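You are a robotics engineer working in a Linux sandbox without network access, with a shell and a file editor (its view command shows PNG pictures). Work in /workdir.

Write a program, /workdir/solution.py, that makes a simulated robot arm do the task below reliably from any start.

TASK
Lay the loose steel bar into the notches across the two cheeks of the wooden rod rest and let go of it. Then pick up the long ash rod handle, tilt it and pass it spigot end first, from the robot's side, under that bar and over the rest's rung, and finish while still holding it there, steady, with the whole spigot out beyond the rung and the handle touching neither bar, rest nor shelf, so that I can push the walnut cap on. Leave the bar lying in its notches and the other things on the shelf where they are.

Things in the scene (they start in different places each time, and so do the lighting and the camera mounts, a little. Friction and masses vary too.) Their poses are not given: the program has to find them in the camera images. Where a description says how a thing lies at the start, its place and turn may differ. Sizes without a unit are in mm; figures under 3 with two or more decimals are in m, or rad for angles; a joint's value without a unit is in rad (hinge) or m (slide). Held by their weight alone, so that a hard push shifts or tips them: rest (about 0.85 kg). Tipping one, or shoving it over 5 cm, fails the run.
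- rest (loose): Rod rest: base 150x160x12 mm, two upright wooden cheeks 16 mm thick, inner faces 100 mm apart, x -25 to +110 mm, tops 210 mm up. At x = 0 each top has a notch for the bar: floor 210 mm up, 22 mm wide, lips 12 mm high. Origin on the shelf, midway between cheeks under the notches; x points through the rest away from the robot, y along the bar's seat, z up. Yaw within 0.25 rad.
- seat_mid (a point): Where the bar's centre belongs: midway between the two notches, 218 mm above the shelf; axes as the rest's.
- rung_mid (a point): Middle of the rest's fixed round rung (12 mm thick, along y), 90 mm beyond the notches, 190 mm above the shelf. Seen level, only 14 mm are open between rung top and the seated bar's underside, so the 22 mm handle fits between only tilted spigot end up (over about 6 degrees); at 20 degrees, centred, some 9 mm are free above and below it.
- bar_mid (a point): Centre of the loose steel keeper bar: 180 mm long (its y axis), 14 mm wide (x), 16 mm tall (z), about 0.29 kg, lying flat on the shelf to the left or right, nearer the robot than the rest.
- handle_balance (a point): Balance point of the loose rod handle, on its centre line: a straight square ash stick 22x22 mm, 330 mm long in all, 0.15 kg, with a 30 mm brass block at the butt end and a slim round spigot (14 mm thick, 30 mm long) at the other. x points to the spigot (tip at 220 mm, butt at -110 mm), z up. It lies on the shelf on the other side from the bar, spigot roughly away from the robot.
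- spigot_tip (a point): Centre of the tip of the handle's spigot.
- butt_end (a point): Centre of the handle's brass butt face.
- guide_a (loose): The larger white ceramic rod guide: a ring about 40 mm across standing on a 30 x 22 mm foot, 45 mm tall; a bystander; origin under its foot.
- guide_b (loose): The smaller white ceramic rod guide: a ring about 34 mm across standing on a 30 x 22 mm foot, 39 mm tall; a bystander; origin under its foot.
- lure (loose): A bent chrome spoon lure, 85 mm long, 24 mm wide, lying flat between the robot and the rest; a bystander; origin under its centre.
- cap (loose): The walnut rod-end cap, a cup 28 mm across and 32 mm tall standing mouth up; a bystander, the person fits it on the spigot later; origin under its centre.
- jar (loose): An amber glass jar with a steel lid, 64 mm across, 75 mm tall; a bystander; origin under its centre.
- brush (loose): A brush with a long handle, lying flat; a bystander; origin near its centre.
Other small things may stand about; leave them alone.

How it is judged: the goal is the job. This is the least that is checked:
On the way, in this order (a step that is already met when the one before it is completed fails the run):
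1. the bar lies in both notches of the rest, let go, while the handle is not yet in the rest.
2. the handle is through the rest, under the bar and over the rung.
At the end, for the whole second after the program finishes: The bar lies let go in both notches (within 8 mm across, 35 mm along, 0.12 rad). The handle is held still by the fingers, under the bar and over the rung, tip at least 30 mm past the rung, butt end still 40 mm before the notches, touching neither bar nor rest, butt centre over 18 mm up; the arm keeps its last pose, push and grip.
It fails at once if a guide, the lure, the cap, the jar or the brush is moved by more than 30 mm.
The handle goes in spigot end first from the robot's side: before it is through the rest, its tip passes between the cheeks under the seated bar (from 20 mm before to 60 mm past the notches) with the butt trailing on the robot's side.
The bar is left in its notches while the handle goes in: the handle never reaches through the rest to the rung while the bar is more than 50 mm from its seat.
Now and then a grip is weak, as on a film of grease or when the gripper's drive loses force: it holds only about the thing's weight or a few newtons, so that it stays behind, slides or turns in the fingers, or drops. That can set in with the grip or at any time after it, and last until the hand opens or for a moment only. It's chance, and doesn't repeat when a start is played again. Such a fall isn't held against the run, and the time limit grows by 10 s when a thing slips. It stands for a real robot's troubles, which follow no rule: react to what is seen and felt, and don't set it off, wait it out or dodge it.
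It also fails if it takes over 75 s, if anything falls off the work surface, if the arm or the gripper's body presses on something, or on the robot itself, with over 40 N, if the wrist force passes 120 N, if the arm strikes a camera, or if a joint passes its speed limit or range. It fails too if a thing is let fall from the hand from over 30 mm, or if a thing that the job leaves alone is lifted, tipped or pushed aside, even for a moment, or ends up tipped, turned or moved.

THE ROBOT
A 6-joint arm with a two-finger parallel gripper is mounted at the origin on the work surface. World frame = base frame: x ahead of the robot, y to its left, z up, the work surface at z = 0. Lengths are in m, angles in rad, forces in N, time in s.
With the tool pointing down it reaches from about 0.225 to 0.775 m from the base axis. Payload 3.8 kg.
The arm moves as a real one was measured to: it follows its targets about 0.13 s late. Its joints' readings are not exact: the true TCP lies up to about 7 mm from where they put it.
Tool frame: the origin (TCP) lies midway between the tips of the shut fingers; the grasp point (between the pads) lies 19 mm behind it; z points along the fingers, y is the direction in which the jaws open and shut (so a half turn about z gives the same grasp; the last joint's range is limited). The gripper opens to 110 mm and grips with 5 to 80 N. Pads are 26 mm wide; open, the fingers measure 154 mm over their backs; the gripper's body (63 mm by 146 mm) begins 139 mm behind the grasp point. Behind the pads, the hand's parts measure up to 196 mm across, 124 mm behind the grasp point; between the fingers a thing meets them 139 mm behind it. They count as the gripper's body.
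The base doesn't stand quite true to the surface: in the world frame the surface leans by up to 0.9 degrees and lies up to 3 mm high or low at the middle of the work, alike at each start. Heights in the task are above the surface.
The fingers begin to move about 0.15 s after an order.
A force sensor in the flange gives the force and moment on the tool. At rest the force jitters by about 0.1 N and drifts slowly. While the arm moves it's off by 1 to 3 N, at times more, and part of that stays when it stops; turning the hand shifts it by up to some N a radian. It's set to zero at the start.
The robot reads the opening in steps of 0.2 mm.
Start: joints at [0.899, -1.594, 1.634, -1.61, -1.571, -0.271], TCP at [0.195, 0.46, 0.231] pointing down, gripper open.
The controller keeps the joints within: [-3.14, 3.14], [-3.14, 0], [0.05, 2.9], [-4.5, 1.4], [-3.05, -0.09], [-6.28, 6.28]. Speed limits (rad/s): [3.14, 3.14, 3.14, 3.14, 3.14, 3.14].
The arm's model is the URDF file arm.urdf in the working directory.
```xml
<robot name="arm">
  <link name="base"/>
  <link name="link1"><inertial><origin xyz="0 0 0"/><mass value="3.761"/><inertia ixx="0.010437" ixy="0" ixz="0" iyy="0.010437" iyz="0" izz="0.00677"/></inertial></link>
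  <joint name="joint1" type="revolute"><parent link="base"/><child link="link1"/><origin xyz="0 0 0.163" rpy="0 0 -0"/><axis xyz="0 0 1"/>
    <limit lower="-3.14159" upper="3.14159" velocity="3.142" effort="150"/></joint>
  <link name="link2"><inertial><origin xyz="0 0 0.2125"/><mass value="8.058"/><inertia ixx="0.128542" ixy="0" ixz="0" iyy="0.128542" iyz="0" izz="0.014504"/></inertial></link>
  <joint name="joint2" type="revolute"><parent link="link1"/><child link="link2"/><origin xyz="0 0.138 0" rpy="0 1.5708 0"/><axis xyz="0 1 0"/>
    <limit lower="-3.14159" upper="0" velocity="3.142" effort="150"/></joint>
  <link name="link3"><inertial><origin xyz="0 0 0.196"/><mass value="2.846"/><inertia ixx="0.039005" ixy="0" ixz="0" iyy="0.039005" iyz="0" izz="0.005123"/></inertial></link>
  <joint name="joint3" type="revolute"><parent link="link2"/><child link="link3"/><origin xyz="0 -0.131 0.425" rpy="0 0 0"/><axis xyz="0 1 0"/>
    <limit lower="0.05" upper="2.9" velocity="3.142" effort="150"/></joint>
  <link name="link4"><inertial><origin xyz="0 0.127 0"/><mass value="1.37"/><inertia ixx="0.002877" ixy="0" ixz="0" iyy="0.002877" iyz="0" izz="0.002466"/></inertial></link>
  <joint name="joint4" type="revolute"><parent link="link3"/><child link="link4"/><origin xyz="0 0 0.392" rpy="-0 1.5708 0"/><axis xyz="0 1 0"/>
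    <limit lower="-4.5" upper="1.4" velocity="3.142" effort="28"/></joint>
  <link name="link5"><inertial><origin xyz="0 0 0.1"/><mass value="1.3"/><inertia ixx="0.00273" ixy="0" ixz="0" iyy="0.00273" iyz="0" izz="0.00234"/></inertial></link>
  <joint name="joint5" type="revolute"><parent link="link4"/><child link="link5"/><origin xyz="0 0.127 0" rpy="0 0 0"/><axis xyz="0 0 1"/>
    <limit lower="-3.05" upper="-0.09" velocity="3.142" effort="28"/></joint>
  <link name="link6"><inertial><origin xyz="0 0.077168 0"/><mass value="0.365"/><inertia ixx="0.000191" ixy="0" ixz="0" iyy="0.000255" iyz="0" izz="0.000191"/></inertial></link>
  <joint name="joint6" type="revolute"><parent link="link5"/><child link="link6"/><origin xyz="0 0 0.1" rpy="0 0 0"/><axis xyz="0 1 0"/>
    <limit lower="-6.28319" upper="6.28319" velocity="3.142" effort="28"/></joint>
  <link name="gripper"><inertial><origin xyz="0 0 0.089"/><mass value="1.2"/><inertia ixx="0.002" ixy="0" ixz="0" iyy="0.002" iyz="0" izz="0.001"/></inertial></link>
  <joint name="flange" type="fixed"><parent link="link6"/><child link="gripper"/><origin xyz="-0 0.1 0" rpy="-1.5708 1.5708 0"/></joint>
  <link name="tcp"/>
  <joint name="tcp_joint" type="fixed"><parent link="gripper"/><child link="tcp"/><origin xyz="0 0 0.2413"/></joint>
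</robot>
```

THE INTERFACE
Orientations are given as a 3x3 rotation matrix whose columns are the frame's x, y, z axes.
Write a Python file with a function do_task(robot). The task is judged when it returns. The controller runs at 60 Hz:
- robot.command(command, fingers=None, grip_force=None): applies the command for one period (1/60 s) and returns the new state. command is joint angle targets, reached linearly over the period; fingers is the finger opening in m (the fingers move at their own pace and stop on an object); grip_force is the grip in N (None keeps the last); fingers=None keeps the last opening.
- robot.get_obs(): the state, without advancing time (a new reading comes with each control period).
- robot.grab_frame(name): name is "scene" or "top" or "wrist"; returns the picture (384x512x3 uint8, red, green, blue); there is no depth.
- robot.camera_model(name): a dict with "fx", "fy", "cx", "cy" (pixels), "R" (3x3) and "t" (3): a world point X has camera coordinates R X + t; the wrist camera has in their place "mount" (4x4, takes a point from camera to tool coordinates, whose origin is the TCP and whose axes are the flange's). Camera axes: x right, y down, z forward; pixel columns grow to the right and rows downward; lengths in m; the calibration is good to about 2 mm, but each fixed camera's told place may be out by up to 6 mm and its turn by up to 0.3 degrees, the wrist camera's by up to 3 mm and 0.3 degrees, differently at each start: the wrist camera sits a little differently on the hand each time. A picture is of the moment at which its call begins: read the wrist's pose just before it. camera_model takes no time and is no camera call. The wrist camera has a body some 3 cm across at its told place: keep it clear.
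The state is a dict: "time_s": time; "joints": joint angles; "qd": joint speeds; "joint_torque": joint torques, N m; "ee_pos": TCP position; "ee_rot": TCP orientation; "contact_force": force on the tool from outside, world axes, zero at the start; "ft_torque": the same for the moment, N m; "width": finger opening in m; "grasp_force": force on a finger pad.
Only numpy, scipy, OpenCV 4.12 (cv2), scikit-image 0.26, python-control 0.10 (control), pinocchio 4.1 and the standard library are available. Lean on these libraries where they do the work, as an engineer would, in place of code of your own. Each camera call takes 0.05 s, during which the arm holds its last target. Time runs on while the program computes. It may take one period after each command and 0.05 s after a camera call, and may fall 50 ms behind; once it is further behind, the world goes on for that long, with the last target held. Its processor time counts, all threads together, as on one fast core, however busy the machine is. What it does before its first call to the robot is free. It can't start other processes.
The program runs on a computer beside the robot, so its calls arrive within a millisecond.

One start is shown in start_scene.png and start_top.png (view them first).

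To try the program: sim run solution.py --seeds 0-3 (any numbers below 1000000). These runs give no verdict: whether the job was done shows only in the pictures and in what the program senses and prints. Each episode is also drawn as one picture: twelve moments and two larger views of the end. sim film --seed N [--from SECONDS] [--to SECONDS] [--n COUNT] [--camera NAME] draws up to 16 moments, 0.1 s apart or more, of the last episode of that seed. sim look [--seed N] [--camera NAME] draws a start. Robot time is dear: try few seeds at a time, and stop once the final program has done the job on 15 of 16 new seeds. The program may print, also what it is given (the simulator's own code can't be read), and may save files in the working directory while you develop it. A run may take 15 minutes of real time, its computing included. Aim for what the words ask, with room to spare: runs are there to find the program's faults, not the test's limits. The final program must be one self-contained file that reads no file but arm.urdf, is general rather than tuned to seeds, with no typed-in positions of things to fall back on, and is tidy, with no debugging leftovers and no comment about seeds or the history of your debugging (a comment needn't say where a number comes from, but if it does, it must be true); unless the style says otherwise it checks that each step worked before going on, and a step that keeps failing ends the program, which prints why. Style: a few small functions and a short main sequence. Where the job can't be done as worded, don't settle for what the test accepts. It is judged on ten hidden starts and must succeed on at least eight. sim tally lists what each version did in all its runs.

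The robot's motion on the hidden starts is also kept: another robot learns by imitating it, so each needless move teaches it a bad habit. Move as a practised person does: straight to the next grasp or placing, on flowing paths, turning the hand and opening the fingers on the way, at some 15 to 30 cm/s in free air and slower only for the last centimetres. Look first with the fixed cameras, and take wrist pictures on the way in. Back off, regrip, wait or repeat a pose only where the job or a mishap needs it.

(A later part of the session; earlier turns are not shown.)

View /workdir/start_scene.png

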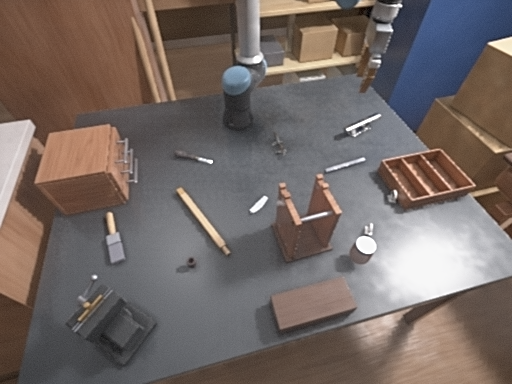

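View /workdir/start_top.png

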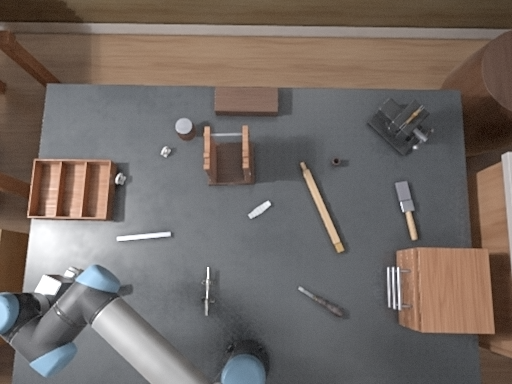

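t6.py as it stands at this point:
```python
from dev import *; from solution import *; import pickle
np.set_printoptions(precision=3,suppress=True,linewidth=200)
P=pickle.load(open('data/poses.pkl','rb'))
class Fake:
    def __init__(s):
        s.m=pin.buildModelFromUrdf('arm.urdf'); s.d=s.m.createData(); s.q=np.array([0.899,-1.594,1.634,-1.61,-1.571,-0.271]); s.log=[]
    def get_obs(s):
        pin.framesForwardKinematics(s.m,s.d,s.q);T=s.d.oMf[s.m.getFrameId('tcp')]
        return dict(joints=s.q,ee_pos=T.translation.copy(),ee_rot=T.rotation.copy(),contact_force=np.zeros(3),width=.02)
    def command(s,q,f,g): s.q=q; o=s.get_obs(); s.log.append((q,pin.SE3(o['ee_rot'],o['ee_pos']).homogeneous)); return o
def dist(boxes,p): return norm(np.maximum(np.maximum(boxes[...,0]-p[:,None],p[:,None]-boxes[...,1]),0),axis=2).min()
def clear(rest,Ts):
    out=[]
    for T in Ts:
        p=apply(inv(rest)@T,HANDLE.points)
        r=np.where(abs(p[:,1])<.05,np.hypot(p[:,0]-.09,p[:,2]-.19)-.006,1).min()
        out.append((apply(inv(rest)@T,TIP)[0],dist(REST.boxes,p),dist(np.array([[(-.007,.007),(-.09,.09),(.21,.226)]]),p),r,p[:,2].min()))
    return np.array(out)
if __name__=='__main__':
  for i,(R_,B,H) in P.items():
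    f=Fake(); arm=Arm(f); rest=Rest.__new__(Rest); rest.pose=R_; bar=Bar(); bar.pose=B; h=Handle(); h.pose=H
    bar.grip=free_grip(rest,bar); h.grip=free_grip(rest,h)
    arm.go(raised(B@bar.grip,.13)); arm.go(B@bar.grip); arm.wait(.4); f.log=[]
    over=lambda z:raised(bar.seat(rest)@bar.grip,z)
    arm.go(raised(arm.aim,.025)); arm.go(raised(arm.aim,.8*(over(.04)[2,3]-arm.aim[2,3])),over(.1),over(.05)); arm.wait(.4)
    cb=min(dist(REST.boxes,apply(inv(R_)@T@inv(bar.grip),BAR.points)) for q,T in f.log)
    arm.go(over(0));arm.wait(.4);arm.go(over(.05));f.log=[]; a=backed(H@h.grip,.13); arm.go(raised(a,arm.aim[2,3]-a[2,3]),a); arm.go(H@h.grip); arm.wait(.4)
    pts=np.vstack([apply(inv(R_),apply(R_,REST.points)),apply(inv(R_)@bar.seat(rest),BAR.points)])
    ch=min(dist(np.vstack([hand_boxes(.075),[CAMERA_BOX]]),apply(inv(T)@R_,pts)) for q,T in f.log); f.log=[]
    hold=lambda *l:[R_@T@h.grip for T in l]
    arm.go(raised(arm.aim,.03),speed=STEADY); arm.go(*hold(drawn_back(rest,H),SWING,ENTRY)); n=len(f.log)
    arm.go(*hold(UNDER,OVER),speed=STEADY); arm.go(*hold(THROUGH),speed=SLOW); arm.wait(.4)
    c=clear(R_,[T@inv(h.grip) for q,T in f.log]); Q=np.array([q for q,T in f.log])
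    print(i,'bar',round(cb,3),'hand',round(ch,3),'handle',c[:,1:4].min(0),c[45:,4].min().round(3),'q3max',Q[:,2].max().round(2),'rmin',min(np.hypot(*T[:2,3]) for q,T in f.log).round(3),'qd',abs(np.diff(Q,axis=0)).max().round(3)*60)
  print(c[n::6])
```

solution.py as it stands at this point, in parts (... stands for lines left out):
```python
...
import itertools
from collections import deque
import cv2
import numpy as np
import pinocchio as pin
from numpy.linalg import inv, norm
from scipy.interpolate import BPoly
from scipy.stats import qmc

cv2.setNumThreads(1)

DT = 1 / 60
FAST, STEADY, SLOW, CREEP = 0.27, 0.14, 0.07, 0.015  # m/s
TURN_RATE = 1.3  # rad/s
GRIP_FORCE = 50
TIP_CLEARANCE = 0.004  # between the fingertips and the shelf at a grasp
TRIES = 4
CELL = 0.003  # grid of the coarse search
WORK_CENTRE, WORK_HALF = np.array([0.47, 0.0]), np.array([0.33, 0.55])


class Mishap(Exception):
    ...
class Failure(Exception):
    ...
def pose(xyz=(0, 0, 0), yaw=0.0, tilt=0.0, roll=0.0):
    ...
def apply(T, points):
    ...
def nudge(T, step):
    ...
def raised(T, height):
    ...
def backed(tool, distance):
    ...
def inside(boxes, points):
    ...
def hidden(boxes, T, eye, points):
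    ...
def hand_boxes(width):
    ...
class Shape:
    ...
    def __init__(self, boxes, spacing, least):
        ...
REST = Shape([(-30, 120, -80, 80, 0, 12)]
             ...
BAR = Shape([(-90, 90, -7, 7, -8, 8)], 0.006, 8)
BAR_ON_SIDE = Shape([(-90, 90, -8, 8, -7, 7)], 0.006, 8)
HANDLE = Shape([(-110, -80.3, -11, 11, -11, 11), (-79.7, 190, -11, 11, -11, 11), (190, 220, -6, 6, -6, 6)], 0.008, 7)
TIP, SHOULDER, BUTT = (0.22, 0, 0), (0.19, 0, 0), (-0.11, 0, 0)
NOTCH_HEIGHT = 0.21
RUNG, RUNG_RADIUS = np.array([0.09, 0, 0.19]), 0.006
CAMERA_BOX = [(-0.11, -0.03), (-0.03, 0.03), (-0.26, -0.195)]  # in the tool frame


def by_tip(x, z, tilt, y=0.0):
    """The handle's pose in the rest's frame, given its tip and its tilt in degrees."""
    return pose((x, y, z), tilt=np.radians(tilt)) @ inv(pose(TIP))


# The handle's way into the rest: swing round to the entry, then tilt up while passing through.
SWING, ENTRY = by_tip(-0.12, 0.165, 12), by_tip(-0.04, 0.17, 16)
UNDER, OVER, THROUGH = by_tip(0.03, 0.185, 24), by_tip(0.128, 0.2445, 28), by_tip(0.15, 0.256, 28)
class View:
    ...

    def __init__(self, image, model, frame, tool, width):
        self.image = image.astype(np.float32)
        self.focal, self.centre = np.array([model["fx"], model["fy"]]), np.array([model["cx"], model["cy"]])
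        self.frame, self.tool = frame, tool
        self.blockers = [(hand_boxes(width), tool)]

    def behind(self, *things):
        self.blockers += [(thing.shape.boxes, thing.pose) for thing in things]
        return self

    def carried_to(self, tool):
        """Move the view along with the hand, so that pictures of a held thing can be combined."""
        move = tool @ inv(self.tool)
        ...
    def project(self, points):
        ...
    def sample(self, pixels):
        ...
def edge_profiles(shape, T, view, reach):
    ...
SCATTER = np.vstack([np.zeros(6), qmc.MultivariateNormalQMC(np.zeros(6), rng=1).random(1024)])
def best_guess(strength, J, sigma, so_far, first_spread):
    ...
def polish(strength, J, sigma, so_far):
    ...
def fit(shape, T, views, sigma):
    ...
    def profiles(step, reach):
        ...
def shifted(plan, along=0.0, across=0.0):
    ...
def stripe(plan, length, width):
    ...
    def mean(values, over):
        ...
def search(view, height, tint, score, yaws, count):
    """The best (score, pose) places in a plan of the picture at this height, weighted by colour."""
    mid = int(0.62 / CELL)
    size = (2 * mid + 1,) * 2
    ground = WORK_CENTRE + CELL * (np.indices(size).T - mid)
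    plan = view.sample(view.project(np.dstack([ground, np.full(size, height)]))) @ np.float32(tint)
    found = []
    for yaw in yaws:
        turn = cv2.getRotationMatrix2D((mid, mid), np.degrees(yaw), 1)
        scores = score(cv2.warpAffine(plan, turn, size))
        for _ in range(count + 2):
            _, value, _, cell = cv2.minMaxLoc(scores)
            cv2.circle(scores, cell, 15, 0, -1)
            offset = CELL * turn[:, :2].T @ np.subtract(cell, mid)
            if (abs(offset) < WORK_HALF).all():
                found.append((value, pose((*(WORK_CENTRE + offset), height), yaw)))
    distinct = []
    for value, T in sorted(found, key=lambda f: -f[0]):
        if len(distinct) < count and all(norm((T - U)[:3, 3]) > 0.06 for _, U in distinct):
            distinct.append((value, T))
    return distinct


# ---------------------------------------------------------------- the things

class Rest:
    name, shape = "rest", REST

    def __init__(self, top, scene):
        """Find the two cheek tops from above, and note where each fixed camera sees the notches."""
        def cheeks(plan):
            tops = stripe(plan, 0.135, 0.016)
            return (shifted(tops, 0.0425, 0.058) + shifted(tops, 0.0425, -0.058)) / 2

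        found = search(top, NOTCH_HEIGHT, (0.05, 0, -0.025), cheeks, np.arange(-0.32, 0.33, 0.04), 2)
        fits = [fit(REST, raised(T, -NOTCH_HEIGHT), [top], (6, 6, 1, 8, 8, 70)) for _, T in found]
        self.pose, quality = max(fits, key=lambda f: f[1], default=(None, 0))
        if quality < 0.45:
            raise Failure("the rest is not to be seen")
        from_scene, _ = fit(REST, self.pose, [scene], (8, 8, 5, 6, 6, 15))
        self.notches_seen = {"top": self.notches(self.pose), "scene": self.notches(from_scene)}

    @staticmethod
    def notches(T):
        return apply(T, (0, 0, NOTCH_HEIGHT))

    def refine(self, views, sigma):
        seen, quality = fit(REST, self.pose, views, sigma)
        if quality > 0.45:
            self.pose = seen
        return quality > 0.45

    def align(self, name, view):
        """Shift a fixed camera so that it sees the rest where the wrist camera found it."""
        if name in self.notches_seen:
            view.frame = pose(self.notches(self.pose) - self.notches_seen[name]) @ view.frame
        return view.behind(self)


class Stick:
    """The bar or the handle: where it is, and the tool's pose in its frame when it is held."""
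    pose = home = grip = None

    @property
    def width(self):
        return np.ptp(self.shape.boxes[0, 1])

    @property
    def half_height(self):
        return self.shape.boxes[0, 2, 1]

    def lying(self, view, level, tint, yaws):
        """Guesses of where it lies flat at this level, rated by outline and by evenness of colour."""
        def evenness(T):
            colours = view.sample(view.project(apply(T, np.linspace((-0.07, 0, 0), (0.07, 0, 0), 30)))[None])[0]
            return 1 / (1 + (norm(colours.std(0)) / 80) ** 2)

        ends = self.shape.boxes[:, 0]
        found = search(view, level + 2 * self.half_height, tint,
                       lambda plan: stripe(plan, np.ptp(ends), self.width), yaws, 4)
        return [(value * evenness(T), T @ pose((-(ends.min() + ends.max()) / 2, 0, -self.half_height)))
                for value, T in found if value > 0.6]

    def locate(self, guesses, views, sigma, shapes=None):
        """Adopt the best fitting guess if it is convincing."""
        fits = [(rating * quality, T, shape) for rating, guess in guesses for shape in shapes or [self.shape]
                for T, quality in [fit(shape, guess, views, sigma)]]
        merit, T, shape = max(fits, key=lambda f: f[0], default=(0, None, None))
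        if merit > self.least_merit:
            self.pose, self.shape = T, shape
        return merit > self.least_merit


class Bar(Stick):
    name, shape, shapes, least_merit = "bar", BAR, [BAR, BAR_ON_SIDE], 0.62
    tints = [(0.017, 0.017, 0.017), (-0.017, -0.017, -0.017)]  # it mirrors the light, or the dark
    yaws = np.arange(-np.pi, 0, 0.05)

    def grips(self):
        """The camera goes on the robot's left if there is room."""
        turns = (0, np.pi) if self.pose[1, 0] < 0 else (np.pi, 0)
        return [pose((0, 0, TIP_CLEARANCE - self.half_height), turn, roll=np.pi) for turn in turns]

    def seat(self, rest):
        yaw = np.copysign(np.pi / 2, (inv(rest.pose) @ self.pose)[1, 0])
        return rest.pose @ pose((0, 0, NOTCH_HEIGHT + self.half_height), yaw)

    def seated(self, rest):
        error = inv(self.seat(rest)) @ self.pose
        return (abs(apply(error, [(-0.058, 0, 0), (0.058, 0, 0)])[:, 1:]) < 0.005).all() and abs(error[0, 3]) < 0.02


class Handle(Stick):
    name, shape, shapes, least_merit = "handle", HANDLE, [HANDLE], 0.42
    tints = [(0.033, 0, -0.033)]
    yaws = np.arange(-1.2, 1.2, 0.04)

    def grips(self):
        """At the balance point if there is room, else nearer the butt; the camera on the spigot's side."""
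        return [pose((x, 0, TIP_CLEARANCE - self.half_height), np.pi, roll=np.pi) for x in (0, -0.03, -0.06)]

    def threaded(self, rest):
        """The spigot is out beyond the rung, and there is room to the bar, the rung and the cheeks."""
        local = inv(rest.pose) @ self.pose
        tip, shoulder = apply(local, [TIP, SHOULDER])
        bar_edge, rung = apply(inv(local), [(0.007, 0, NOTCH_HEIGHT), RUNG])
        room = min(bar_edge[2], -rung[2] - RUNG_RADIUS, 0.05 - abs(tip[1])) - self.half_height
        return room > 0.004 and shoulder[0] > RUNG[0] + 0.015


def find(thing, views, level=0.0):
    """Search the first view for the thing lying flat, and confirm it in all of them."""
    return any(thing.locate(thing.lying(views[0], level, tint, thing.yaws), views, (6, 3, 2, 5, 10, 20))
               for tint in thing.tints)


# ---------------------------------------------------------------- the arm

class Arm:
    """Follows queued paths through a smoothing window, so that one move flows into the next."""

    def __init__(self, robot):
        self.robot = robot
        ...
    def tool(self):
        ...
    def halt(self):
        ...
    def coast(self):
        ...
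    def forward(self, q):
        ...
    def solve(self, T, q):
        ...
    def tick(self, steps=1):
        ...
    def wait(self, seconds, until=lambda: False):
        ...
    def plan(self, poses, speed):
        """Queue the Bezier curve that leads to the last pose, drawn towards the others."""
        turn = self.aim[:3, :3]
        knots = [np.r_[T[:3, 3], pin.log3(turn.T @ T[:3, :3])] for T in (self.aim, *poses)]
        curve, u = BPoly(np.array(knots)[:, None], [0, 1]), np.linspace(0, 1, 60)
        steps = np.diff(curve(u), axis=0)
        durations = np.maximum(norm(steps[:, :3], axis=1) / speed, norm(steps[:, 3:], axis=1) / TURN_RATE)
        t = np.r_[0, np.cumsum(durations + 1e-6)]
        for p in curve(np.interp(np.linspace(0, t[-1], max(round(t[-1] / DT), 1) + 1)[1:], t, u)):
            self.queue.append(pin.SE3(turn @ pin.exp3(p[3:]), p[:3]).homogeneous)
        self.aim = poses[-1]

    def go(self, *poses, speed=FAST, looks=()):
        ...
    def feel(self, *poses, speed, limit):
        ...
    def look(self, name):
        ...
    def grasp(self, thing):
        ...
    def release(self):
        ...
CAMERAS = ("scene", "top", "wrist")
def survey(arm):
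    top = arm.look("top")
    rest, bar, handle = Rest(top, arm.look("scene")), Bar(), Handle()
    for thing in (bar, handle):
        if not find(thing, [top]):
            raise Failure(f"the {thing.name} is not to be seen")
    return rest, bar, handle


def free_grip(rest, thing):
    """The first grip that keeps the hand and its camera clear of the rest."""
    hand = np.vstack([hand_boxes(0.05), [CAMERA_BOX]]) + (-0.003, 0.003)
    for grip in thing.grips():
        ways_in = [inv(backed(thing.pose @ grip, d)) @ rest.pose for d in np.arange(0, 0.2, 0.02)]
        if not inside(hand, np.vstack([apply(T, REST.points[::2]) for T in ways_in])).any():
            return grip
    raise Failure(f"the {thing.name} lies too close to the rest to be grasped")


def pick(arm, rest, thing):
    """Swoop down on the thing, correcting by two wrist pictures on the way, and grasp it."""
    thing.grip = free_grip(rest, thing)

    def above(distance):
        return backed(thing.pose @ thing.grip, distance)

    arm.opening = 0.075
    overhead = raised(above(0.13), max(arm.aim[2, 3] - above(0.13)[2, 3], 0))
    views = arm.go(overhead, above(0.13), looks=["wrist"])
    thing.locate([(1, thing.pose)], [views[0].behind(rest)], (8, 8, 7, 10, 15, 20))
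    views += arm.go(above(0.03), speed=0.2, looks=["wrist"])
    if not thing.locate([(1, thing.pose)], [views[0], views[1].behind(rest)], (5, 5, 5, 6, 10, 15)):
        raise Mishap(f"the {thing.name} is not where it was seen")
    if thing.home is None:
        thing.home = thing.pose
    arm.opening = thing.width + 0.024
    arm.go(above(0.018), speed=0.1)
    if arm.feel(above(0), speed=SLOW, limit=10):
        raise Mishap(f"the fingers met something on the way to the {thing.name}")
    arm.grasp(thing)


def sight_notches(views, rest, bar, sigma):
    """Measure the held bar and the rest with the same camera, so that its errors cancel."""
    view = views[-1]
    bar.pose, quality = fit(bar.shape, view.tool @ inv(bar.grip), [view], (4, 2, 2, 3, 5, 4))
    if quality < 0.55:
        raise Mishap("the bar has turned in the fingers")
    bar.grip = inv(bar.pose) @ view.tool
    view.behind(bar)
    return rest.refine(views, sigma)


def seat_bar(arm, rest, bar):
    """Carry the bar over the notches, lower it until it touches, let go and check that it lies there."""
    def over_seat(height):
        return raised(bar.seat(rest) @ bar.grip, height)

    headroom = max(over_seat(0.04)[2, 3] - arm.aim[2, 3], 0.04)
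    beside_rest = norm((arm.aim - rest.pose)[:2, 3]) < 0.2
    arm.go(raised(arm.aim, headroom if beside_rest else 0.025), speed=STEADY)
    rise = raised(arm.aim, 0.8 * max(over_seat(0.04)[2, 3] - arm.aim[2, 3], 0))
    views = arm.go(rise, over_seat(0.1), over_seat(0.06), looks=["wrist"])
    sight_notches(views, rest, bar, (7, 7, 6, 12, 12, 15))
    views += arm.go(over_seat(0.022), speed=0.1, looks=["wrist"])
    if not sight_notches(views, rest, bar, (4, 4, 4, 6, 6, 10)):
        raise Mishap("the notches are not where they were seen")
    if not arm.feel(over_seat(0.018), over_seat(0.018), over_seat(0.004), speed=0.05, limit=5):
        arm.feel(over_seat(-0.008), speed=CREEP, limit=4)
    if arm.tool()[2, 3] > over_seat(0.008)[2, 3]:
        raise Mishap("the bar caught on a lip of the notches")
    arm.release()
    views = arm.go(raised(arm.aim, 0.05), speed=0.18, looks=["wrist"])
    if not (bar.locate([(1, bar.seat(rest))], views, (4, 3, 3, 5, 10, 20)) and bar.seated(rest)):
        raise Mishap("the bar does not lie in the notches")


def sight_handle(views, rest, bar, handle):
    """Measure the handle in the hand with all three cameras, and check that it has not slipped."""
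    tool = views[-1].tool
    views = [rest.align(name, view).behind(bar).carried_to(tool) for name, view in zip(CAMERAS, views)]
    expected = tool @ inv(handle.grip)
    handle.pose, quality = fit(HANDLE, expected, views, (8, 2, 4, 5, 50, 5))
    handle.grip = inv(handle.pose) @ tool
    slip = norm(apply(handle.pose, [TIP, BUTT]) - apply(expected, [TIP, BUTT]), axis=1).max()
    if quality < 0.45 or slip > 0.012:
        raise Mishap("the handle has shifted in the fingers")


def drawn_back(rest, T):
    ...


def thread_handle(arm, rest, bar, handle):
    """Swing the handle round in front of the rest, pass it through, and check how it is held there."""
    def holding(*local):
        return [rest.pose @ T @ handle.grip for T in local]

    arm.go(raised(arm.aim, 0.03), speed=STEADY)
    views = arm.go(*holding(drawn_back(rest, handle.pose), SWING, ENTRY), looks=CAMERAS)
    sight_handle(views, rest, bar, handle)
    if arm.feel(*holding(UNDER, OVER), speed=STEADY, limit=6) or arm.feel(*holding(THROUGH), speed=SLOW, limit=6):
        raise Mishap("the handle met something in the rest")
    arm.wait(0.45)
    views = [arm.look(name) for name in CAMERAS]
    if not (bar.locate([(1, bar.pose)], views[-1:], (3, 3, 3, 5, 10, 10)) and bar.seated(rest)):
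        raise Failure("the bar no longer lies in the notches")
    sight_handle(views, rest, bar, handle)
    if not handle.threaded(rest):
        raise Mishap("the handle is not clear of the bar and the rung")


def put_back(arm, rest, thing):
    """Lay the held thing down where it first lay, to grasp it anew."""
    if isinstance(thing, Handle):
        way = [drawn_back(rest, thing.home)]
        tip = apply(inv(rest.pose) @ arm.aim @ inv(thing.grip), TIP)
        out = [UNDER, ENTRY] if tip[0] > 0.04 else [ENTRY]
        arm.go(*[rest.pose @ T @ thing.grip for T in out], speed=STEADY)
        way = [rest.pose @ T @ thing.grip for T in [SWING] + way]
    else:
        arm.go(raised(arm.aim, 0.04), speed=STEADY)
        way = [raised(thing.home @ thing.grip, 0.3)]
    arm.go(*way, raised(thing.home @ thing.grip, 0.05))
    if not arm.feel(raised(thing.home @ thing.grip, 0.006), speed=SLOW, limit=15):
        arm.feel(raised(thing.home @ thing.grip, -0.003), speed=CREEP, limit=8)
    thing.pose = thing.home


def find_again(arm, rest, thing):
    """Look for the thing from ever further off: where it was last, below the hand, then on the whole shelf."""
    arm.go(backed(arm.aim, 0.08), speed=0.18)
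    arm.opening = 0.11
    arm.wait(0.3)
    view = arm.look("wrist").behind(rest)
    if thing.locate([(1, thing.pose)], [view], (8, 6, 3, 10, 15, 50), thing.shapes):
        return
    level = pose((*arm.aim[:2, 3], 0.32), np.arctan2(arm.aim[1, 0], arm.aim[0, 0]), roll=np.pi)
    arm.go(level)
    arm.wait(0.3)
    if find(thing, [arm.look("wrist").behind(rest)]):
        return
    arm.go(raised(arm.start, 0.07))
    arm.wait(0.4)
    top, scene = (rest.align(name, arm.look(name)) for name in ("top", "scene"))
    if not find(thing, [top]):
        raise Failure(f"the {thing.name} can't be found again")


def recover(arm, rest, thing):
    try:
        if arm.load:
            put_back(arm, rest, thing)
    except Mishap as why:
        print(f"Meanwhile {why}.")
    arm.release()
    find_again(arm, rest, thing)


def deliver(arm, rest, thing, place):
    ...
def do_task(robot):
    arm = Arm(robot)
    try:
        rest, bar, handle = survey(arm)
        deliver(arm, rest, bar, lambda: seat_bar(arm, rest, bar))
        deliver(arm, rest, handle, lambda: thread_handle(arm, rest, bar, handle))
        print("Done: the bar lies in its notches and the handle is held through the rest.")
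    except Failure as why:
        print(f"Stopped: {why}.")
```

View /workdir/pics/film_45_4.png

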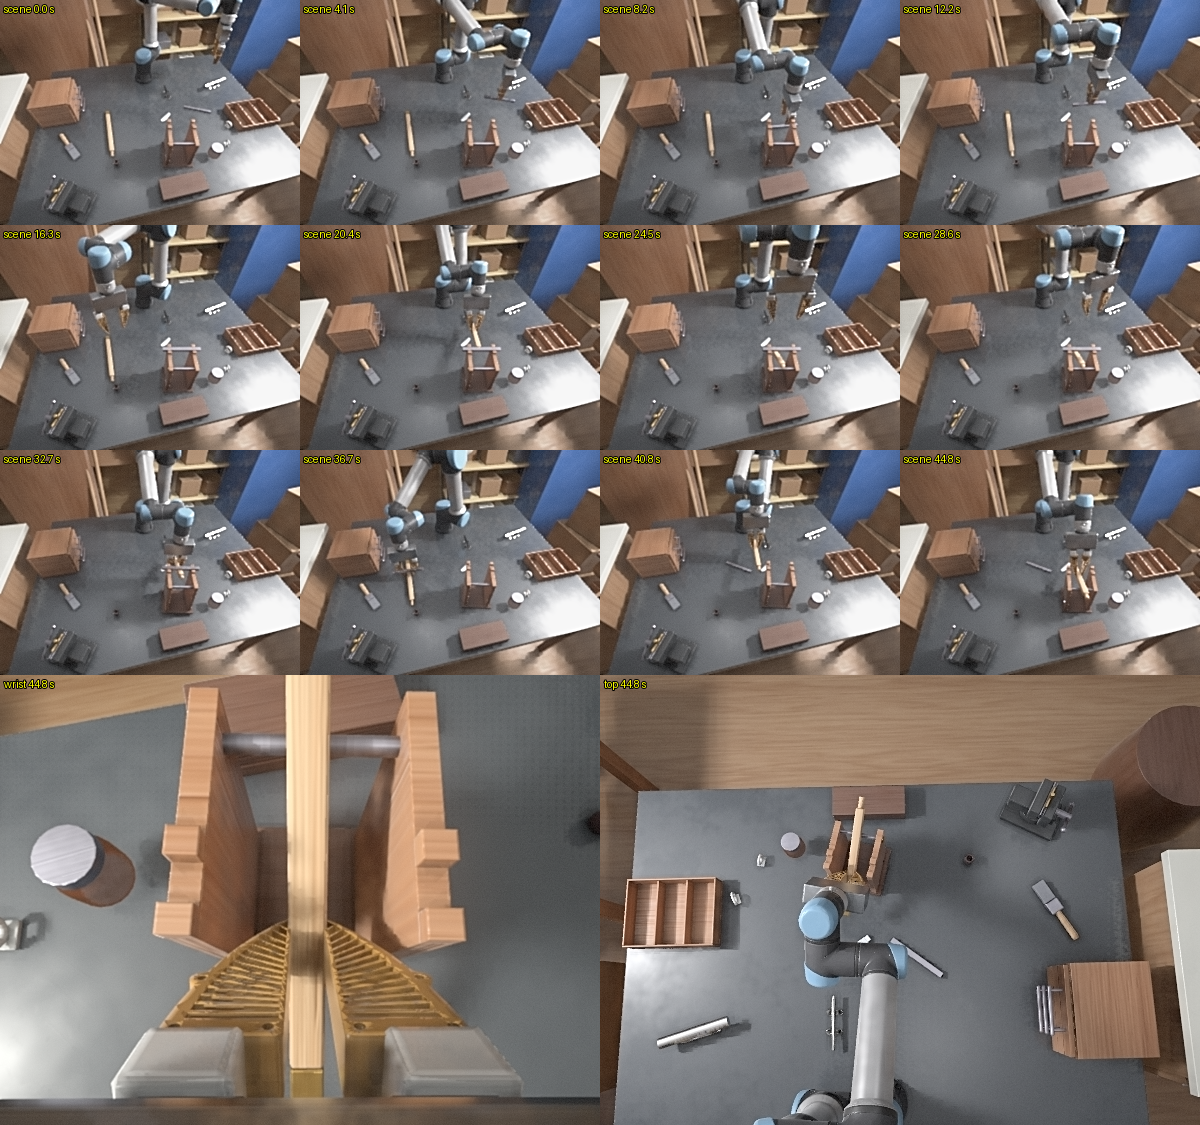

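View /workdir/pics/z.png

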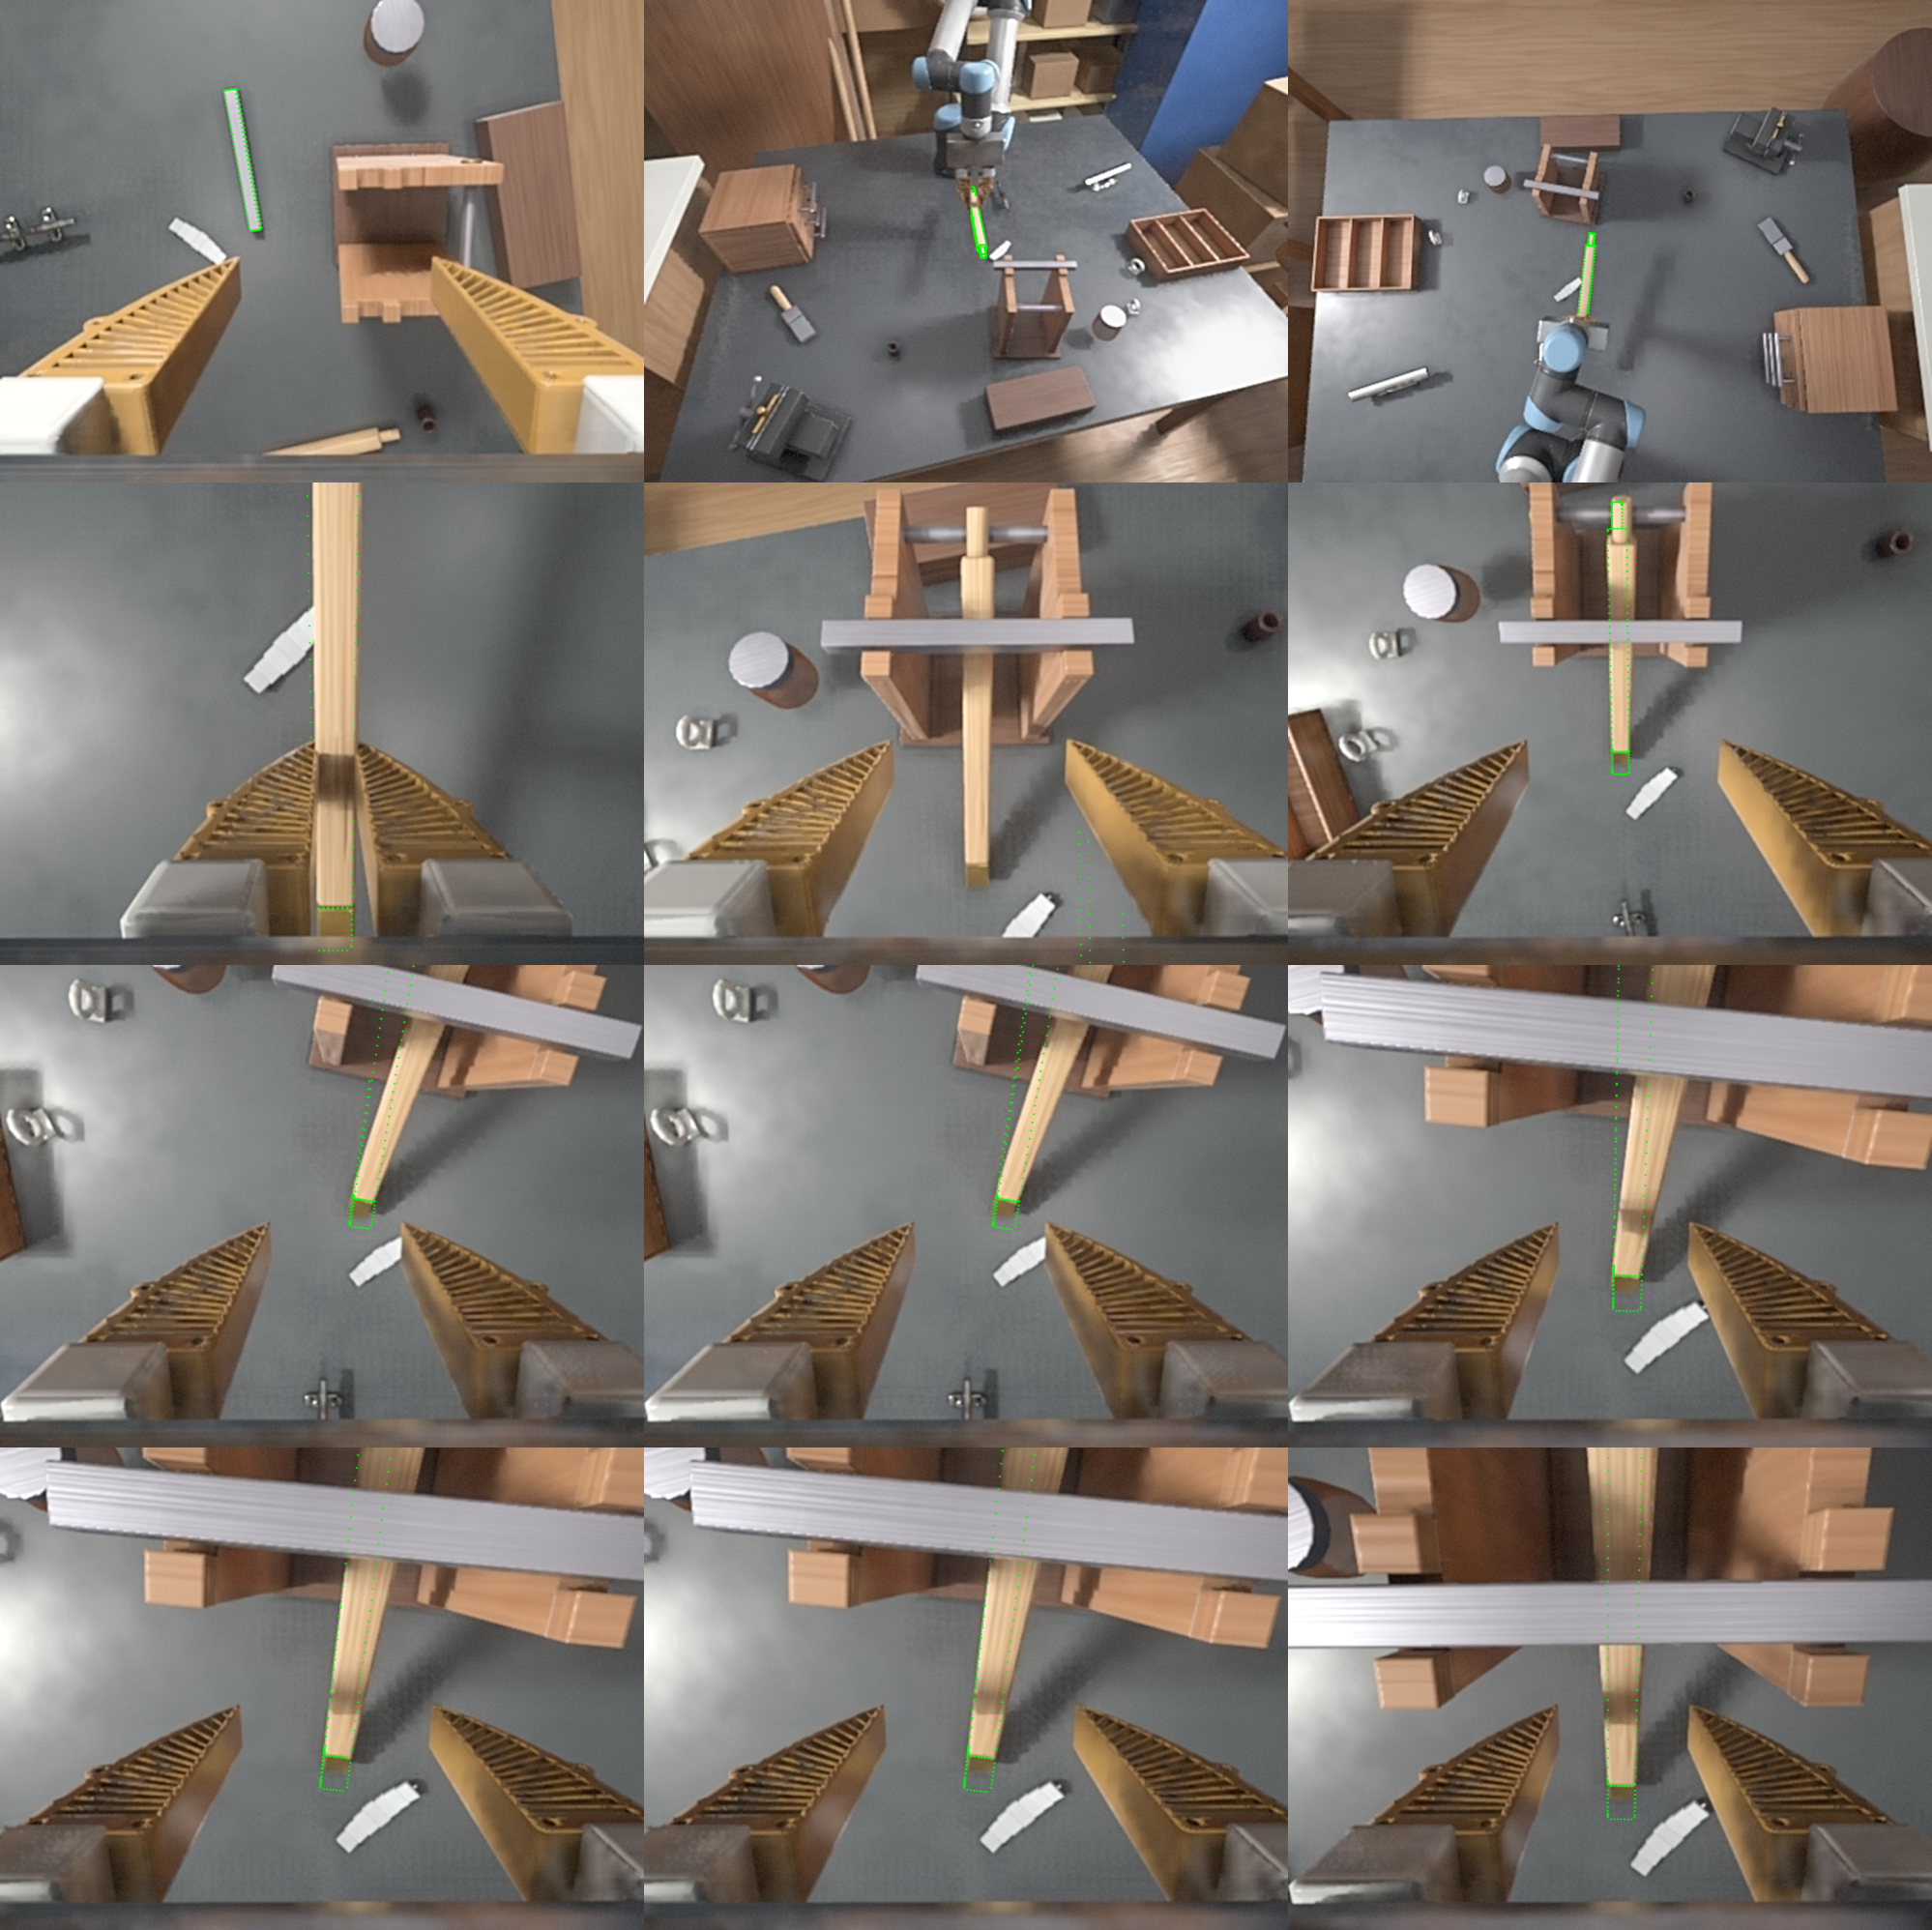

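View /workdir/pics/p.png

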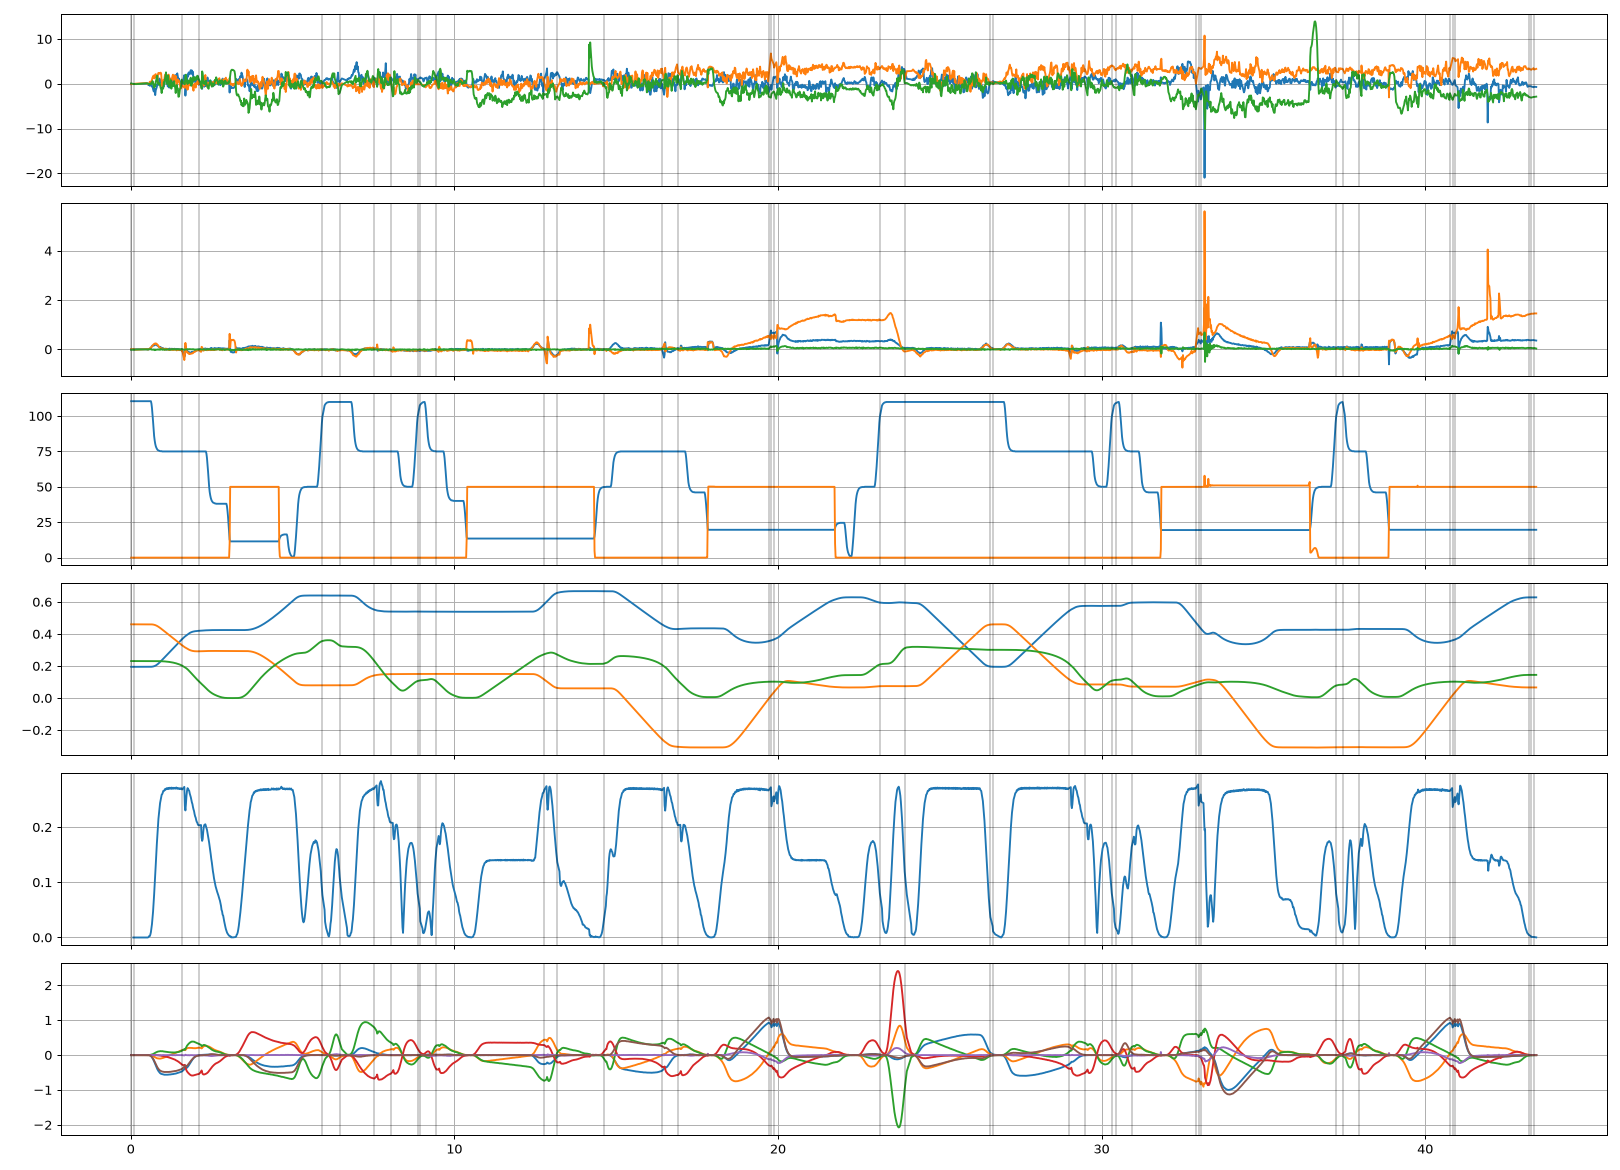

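```bash
cd /workdir; cp data/run4.pkl data/run904.pkl; python3 - <<'E'
s=open('solution.py').read()
def rep(a,b):
    global s
    assert s.count(a)==1,a
    s=s.replace(a,b)
def between(a,b,new):
    global s
    i=s.index(a); j=s.index(b,i); s=s[:i]+new+s[j:]
rep('''TURN_RATE = 1.3  # rad/s
''','''TURN_RATES = np.array([0.6, 0.6, 1.3])  # rad/s about the tool's axes
''')
rep("norm(steps[:, 3:], axis=1) / TURN_RATE)","norm(steps[:, 3:] / TURN_RATES, axis=1))")
rep('''def by_tip(x, z, tilt, y=0.0):''','def by_tip(x, z, tilt):')
rep("pose((x, y, z), tilt=np.radians(tilt))","pose((x, 0, z), tilt=np.radians(tilt))")
rep('''    def behind(self, *things):
''','''    def behind(self, things):
''')
rep('''    name, shape = "rest", REST
''','''    shape = REST
''')
rep('''        self.notches_seen = {''','''        self.parts = [self]  # and the bar, once it is seated
        self.notches_seen = {''')
rep("return view.behind(self)","return view.behind(self.parts)")
rep("view.behind(bar)\n","view.behind([bar])\n")
rep("rest.align(name, view).behind(bar).carried_to","rest.align(name, view).carried_to")
rep("def sight_handle(views, rest, bar, handle)","def sight_handle(views, rest, handle)")
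s=s.replace("sight_handle(views, rest, bar, handle)","sight_handle(views, rest, handle)")
between("    def lying(self","class Bar(",'''    def lying(self, view, level=0.0):
        """Guesses of where it lies flat at this level, rated by outline and by evenness of colour."""
        def evenness(T):
            colours = view.sample(view.project(apply(T, np.linspace((-0.07, 0, 0), (0.07, 0, 0), 30)))[None])[0]
            return 1 / (1 + (norm(colours.std(0)) / 80) ** 2)

        start, end = self.shape.boxes[0, 0, 0], self.shape.boxes[-1, 0, 1]
        found = search(view, level + 2 * self.half_height, self.tint,
                       lambda plan: stripe(plan, end - start, self.width), self.yaws, 4)
        return [(value * evenness(T), T @ pose((-(start + end) / 2, 0, -self.half_height)))
                for value, T in found if value > 0.6]

    def locate(self, views, sigma, guesses=None, least=0.55, shapes=None):
        """Fit the rated guesses, or else the last known pose, and adopt the best if it is good enough."""
        fits = [(rating * quality, T, shape)
                for rating, guess in ([(1, self.pose)] if guesses is None else guesses)
                for shape in shapes or [self.shape]
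                for T, quality in [fit(shape, guess, views, sigma)]]
        merit, T, shape = max(fits, key=lambda f: f[0], default=(0, None, None))
        if merit > least:
            self.pose, self.shape = T, shape
        return merit > least

    def spot(self, top):
        return self.locate([top], (6, 3, 2, 5, 10, 20), self.lying(top), self.least_from_top)


''')
between('    name, shape, shapes, least_merit = "bar"','    def grips','''    name, shape, shapes = "bar", BAR, [BAR, BAR_ON_SIDE]
    tint, yaws, least_from_top = (0.017, 0.017, 0.017), np.arange(-np.pi, 0, 0.05), 0.66

''')
between('    name, shape, shapes, least_merit = "handle"','    def grips','''    name, shape, shapes = "handle", HANDLE, [HANDLE]
    tint, yaws, least_from_top = (0.033, 0, -0.033), np.arange(-1.2, 1.2, 0.04), 0.42

''')
rep('''    def seated(self, rest):''','''    def caught(self, rest, view):
        """Guesses of where it has fallen onto the rest."""
        on_top = [(rating, T) for rating, T in self.lying(view, rest.pose[2, 3] + NOTCH_HEIGHT + 0.004)
                  if norm((inv(rest.pose) @ T)[:2, 3] - (0.04, 0)) < 0.08]
        return [(1, self.seat(rest))] + on_top

    def seated(self, rest):''')
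rep('''    def threaded(self, rest):''','''    def caught(self, rest, view):
        """Guesses of how it leans on the rung with its butt on the shelf."""
        guesses = []
        for tilt in np.radians(np.arange(36, 51, 2)):
            over_rung = rest.pose @ pose(RUNG, tilt=tilt) @ pose((0, 0, RUNG_RADIUS + 0.009))
            to_butt = (RUNG[2] + (RUNG_RADIUS - 0.002) * np.cos(tilt)) / np.sin(tilt)
            guesses.append((1, over_rung @ pose((-to_butt - BUTT[0], 0, 0))))
        return guesses

    def threaded(self, rest):''')
between("def find(thing","# ---------------------------------------------------------------- the arm","")
rep("if not find(thing, [top]):\n            raise","if not thing.spot(top):\n            raise")
rep('''    for grip in thing.grips():
        ways_in = [inv(backed(thing.pose @ grip, d)) @ rest.pose for d in np.arange(0, 0.2, 0.02)]
        if not inside(hand, np.vstack([apply(T, REST.points[::2]) for T in ways_in])).any():
            return grip
''','''    points = np.vstack([apply(part.pose, part.shape.points[::2]) for part in rest.parts])
    for grip in thing.grips():
        way_in = (inv(backed(thing.pose @ grip, distance)) for distance in np.arange(0, 0.2, 0.02))
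        if not any(inside(hand, apply(T, points)).any() for T in way_in):
            return grip
''')
rep("thing.locate([(1, thing.pose)], [views[0].behind(rest)], (8","thing.locate([views[0].behind(rest.parts)], (8")
rep("thing.locate([(1, thing.pose)], [views[0], views[1].behind(rest)], (5","thing.locate([views[0], views[1].behind(rest.parts)], (5")
rep("bar.locate([(1, bar.seat(rest))], views, (4, 3, 3, 5, 10, 20))","bar.locate(views, (4, 3, 3, 5, 10, 20), [(1, bar.seat(rest))])")
between("    arm.go(raised(arm.aim, 0.03), speed=STEADY)\n    views","def put_back",'''    if apply(inv(rest.pose) @ handle.pose, TIP)[2] > RUNG[2]:  # it fell and leans on the rung
        views, way = arm.go(backed(arm.aim, 0.02), speed=SLOW, looks=CAMERAS), [OVER]
    else:
        arm.go(raised(arm.aim, 0.03), speed=STEADY)
        views, way = arm.go(*holding(drawn_back(rest, handle.pose), SWING, ENTRY), looks=CAMERAS), [UNDER, OVER]
    sight_handle(views, rest, handle)
    if arm.feel(*holding(*way), speed=STEADY, limit=6) or arm.feel(*holding(THROUGH), speed=SLOW, limit=6):
        raise Mishap("the handle met something in the rest")
    arm.wait(0.3)
    check_threaded(arm, rest, bar, handle)


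def check_threaded(arm, rest, bar, handle):
    earlier = arm.look("wrist")
    arm.wait(0.2)
    views = [arm.look(name) for name in CAMERAS]
    if not (bar.locate(views[-1:], (3, 3, 3, 5, 10, 10), least=0.45) and bar.seated(rest)):
        raise Failure("the bar no longer lies in the notches")
    sight_handle(views, rest, handle)
    before, after = (fit(HANDLE, handle.pose, [view], (3, 1, 0.01, 0.01, 0.01, 3))[0]
                     for view in (earlier.behind(rest.parts).carried_to(views[-1].tool), views[-1]))
    if abs((inv(before) @ after)[0, 3]) > 0.001 or arm.state["grasp_force"] < GRIP_FORCE / 2:
        raise Mishap("the grip on the handle is giving way")
    if not handle.threaded(rest):
        raise Mishap("the handle is not clear of the bar and the rung")


''')
between("def find_again","def recover",'''def find_again(arm, rest, thing):
    """Look for the thing from just above, then from higher up, then with the arm out of the top camera's way."""
    def seen_below():
        arm.wait(0.3)
        view = arm.look("wrist").behind(rest.parts)
        if thing.locate([view], (8, 6, 3, 10, 15, 50), least=0.8, shapes=thing.shapes):
            return True
        guesses = [(1, thing.pose)] + thing.caught(rest, view) + thing.lying(view)
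        return thing.locate([view], (8, 8, 5, 10, 30, 40), guesses, 0.62, thing.shapes)

    arm.go(backed(arm.aim, 0.08), speed=0.18)
    arm.opening = 0.11
    if seen_below():
        return
    arm.go(pose((*arm.aim[:2, 3], 0.34), np.arctan2(arm.aim[1, 0], arm.aim[0, 0]), roll=np.pi))
    if seen_below():
        return
    arm.go(raised(arm.start, 0.1))
    arm.wait(0.3)
    if not thing.spot(rest.align("top", arm.look("top"))):
        raise Failure(f"the {thing.name} can't be found again")


''')
rep('''        deliver(arm, rest, handle,''','''        rest.parts.append(bar)
        deliver(arm, rest, handle,''')
open('solution.py','w').write(s)
E
cat > t11.py <<'E'
from t6 import *; import solution as S
r=R(904); fs=[f for f in r['fits'] if f['t']>1]
rest=Rest.__new__(Rest); rest.pose=[f for f in fs if f['shape']=='REST'][-1]['out'][0]
bar=Bar(); bar.pose=fs[18]['out'][0]; print(fs[18]['shape']); rest.parts=[rest,bar]
h=Handle(); ims=[]
for k in (22,23,25,27,29):
    v=mkview(S,fs[k]['views'][-1]); v.behind([bar])
    o=[fit(HANDLE,g,[v],(8,8,5,10,30,40)) for _,g in h.caught(rest,v)+h.lying(v)]
    T,q=max(o,key=lambda f:f[1]); l=inv(rest.pose)@T
    print(k,[round(float(x[1]),2) for x in o],apply(l,[TIP,BUTT]).ravel(),np.degrees(np.arcsin(l[2,0])))
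    ims.append(overlay(S,v,[(HANDLE,T)],2)[::2,::2])
for _,g in h.caught(rest,None):
    f=Fake(); arm=Arm(f); h.pose=g; h.grip=free_grip(rest,h)
    arm.go(backed(g@h.grip,.13)); arm.go(g@h.grip); arm.wait(.4); arm.go(backed(arm.aim,.02),speed=SLOW); f.log=[]
    arm.go(rest.pose@OVER@h.grip,speed=STEADY); arm.go(rest.pose@THROUGH@h.grip,speed=SLOW); arm.wait(.4)
    c=clear(rest.pose,[T@inv(h.grip) for q,T in f.log]); print(h.grip[0,3],c[0,0].round(3),c[:,1:].min(0),abs(np.diff([q for q,T in f.log],axis=0)).max()*60)
E
python3 t11.py; sed -i 's/rest.pose=R_;/rest.pose=R_; rest.parts=[rest];/' t6.py
```

```text
BAR_ON_SIDE
22 [0.63, 0.7, 0.74, 0.63, 0.48, 0.48, 0.56, 0.49] [ 0.097 -0.001  0.212 -0.163 -0.001  0.009] 38.065529035517685
23 [0.67, 0.66, 0.66, 0.66, 0.65, 0.65, 0.62, 0.61, 0.59] [ 0.098 -0.001  0.205 -0.167 -0.001  0.009] 36.57292691026991
25 [0.4, 0.55, 0.59, 0.58, 0.46, 0.5, 0.49, 0.48] [ 0.106 -0.001  0.22  -0.146 -0.003  0.007] 40.12352984285631
27 [0.79, 0.81, 0.78, 0.76, 0.77, 0.7, 0.69, 0.6] [ 0.093 -0.001  0.199 -0.171 -0.002  0.001] 36.85863268890741
29 [0.68, 0.7, 0.71, 0.6, 0.67, 0.67, 0.68, 0.47] [ 0.092 -0.002  0.206 -0.169 -0.002  0.005] 37.67125298096791
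0.0 0.077 [0.039 0.015 0.012 0.007] 0.9430251636867304
0.0 0.088 [0.039 0.015 0.012 0.007] 1.2907339588307565
0.0 0.097 [0.039 0.015 0.007 0.007] 1.576593244797806
0.0 0.105 [0.039 0.015 0.007 0.007] 1.5495116000591391
0.0 0.111 [0.039 0.015 0.007 0.006] 1.4793397196922076
0.0 0.116 [0.039 0.015 0.007 0.006] 1.4704515584979916
0.0 0.12 [0.039 0.015 0.007 0.006] 1.425756376672851
0.0 0.122 [0.035 0.015 0.007 0.006] 1.424885086348029
```

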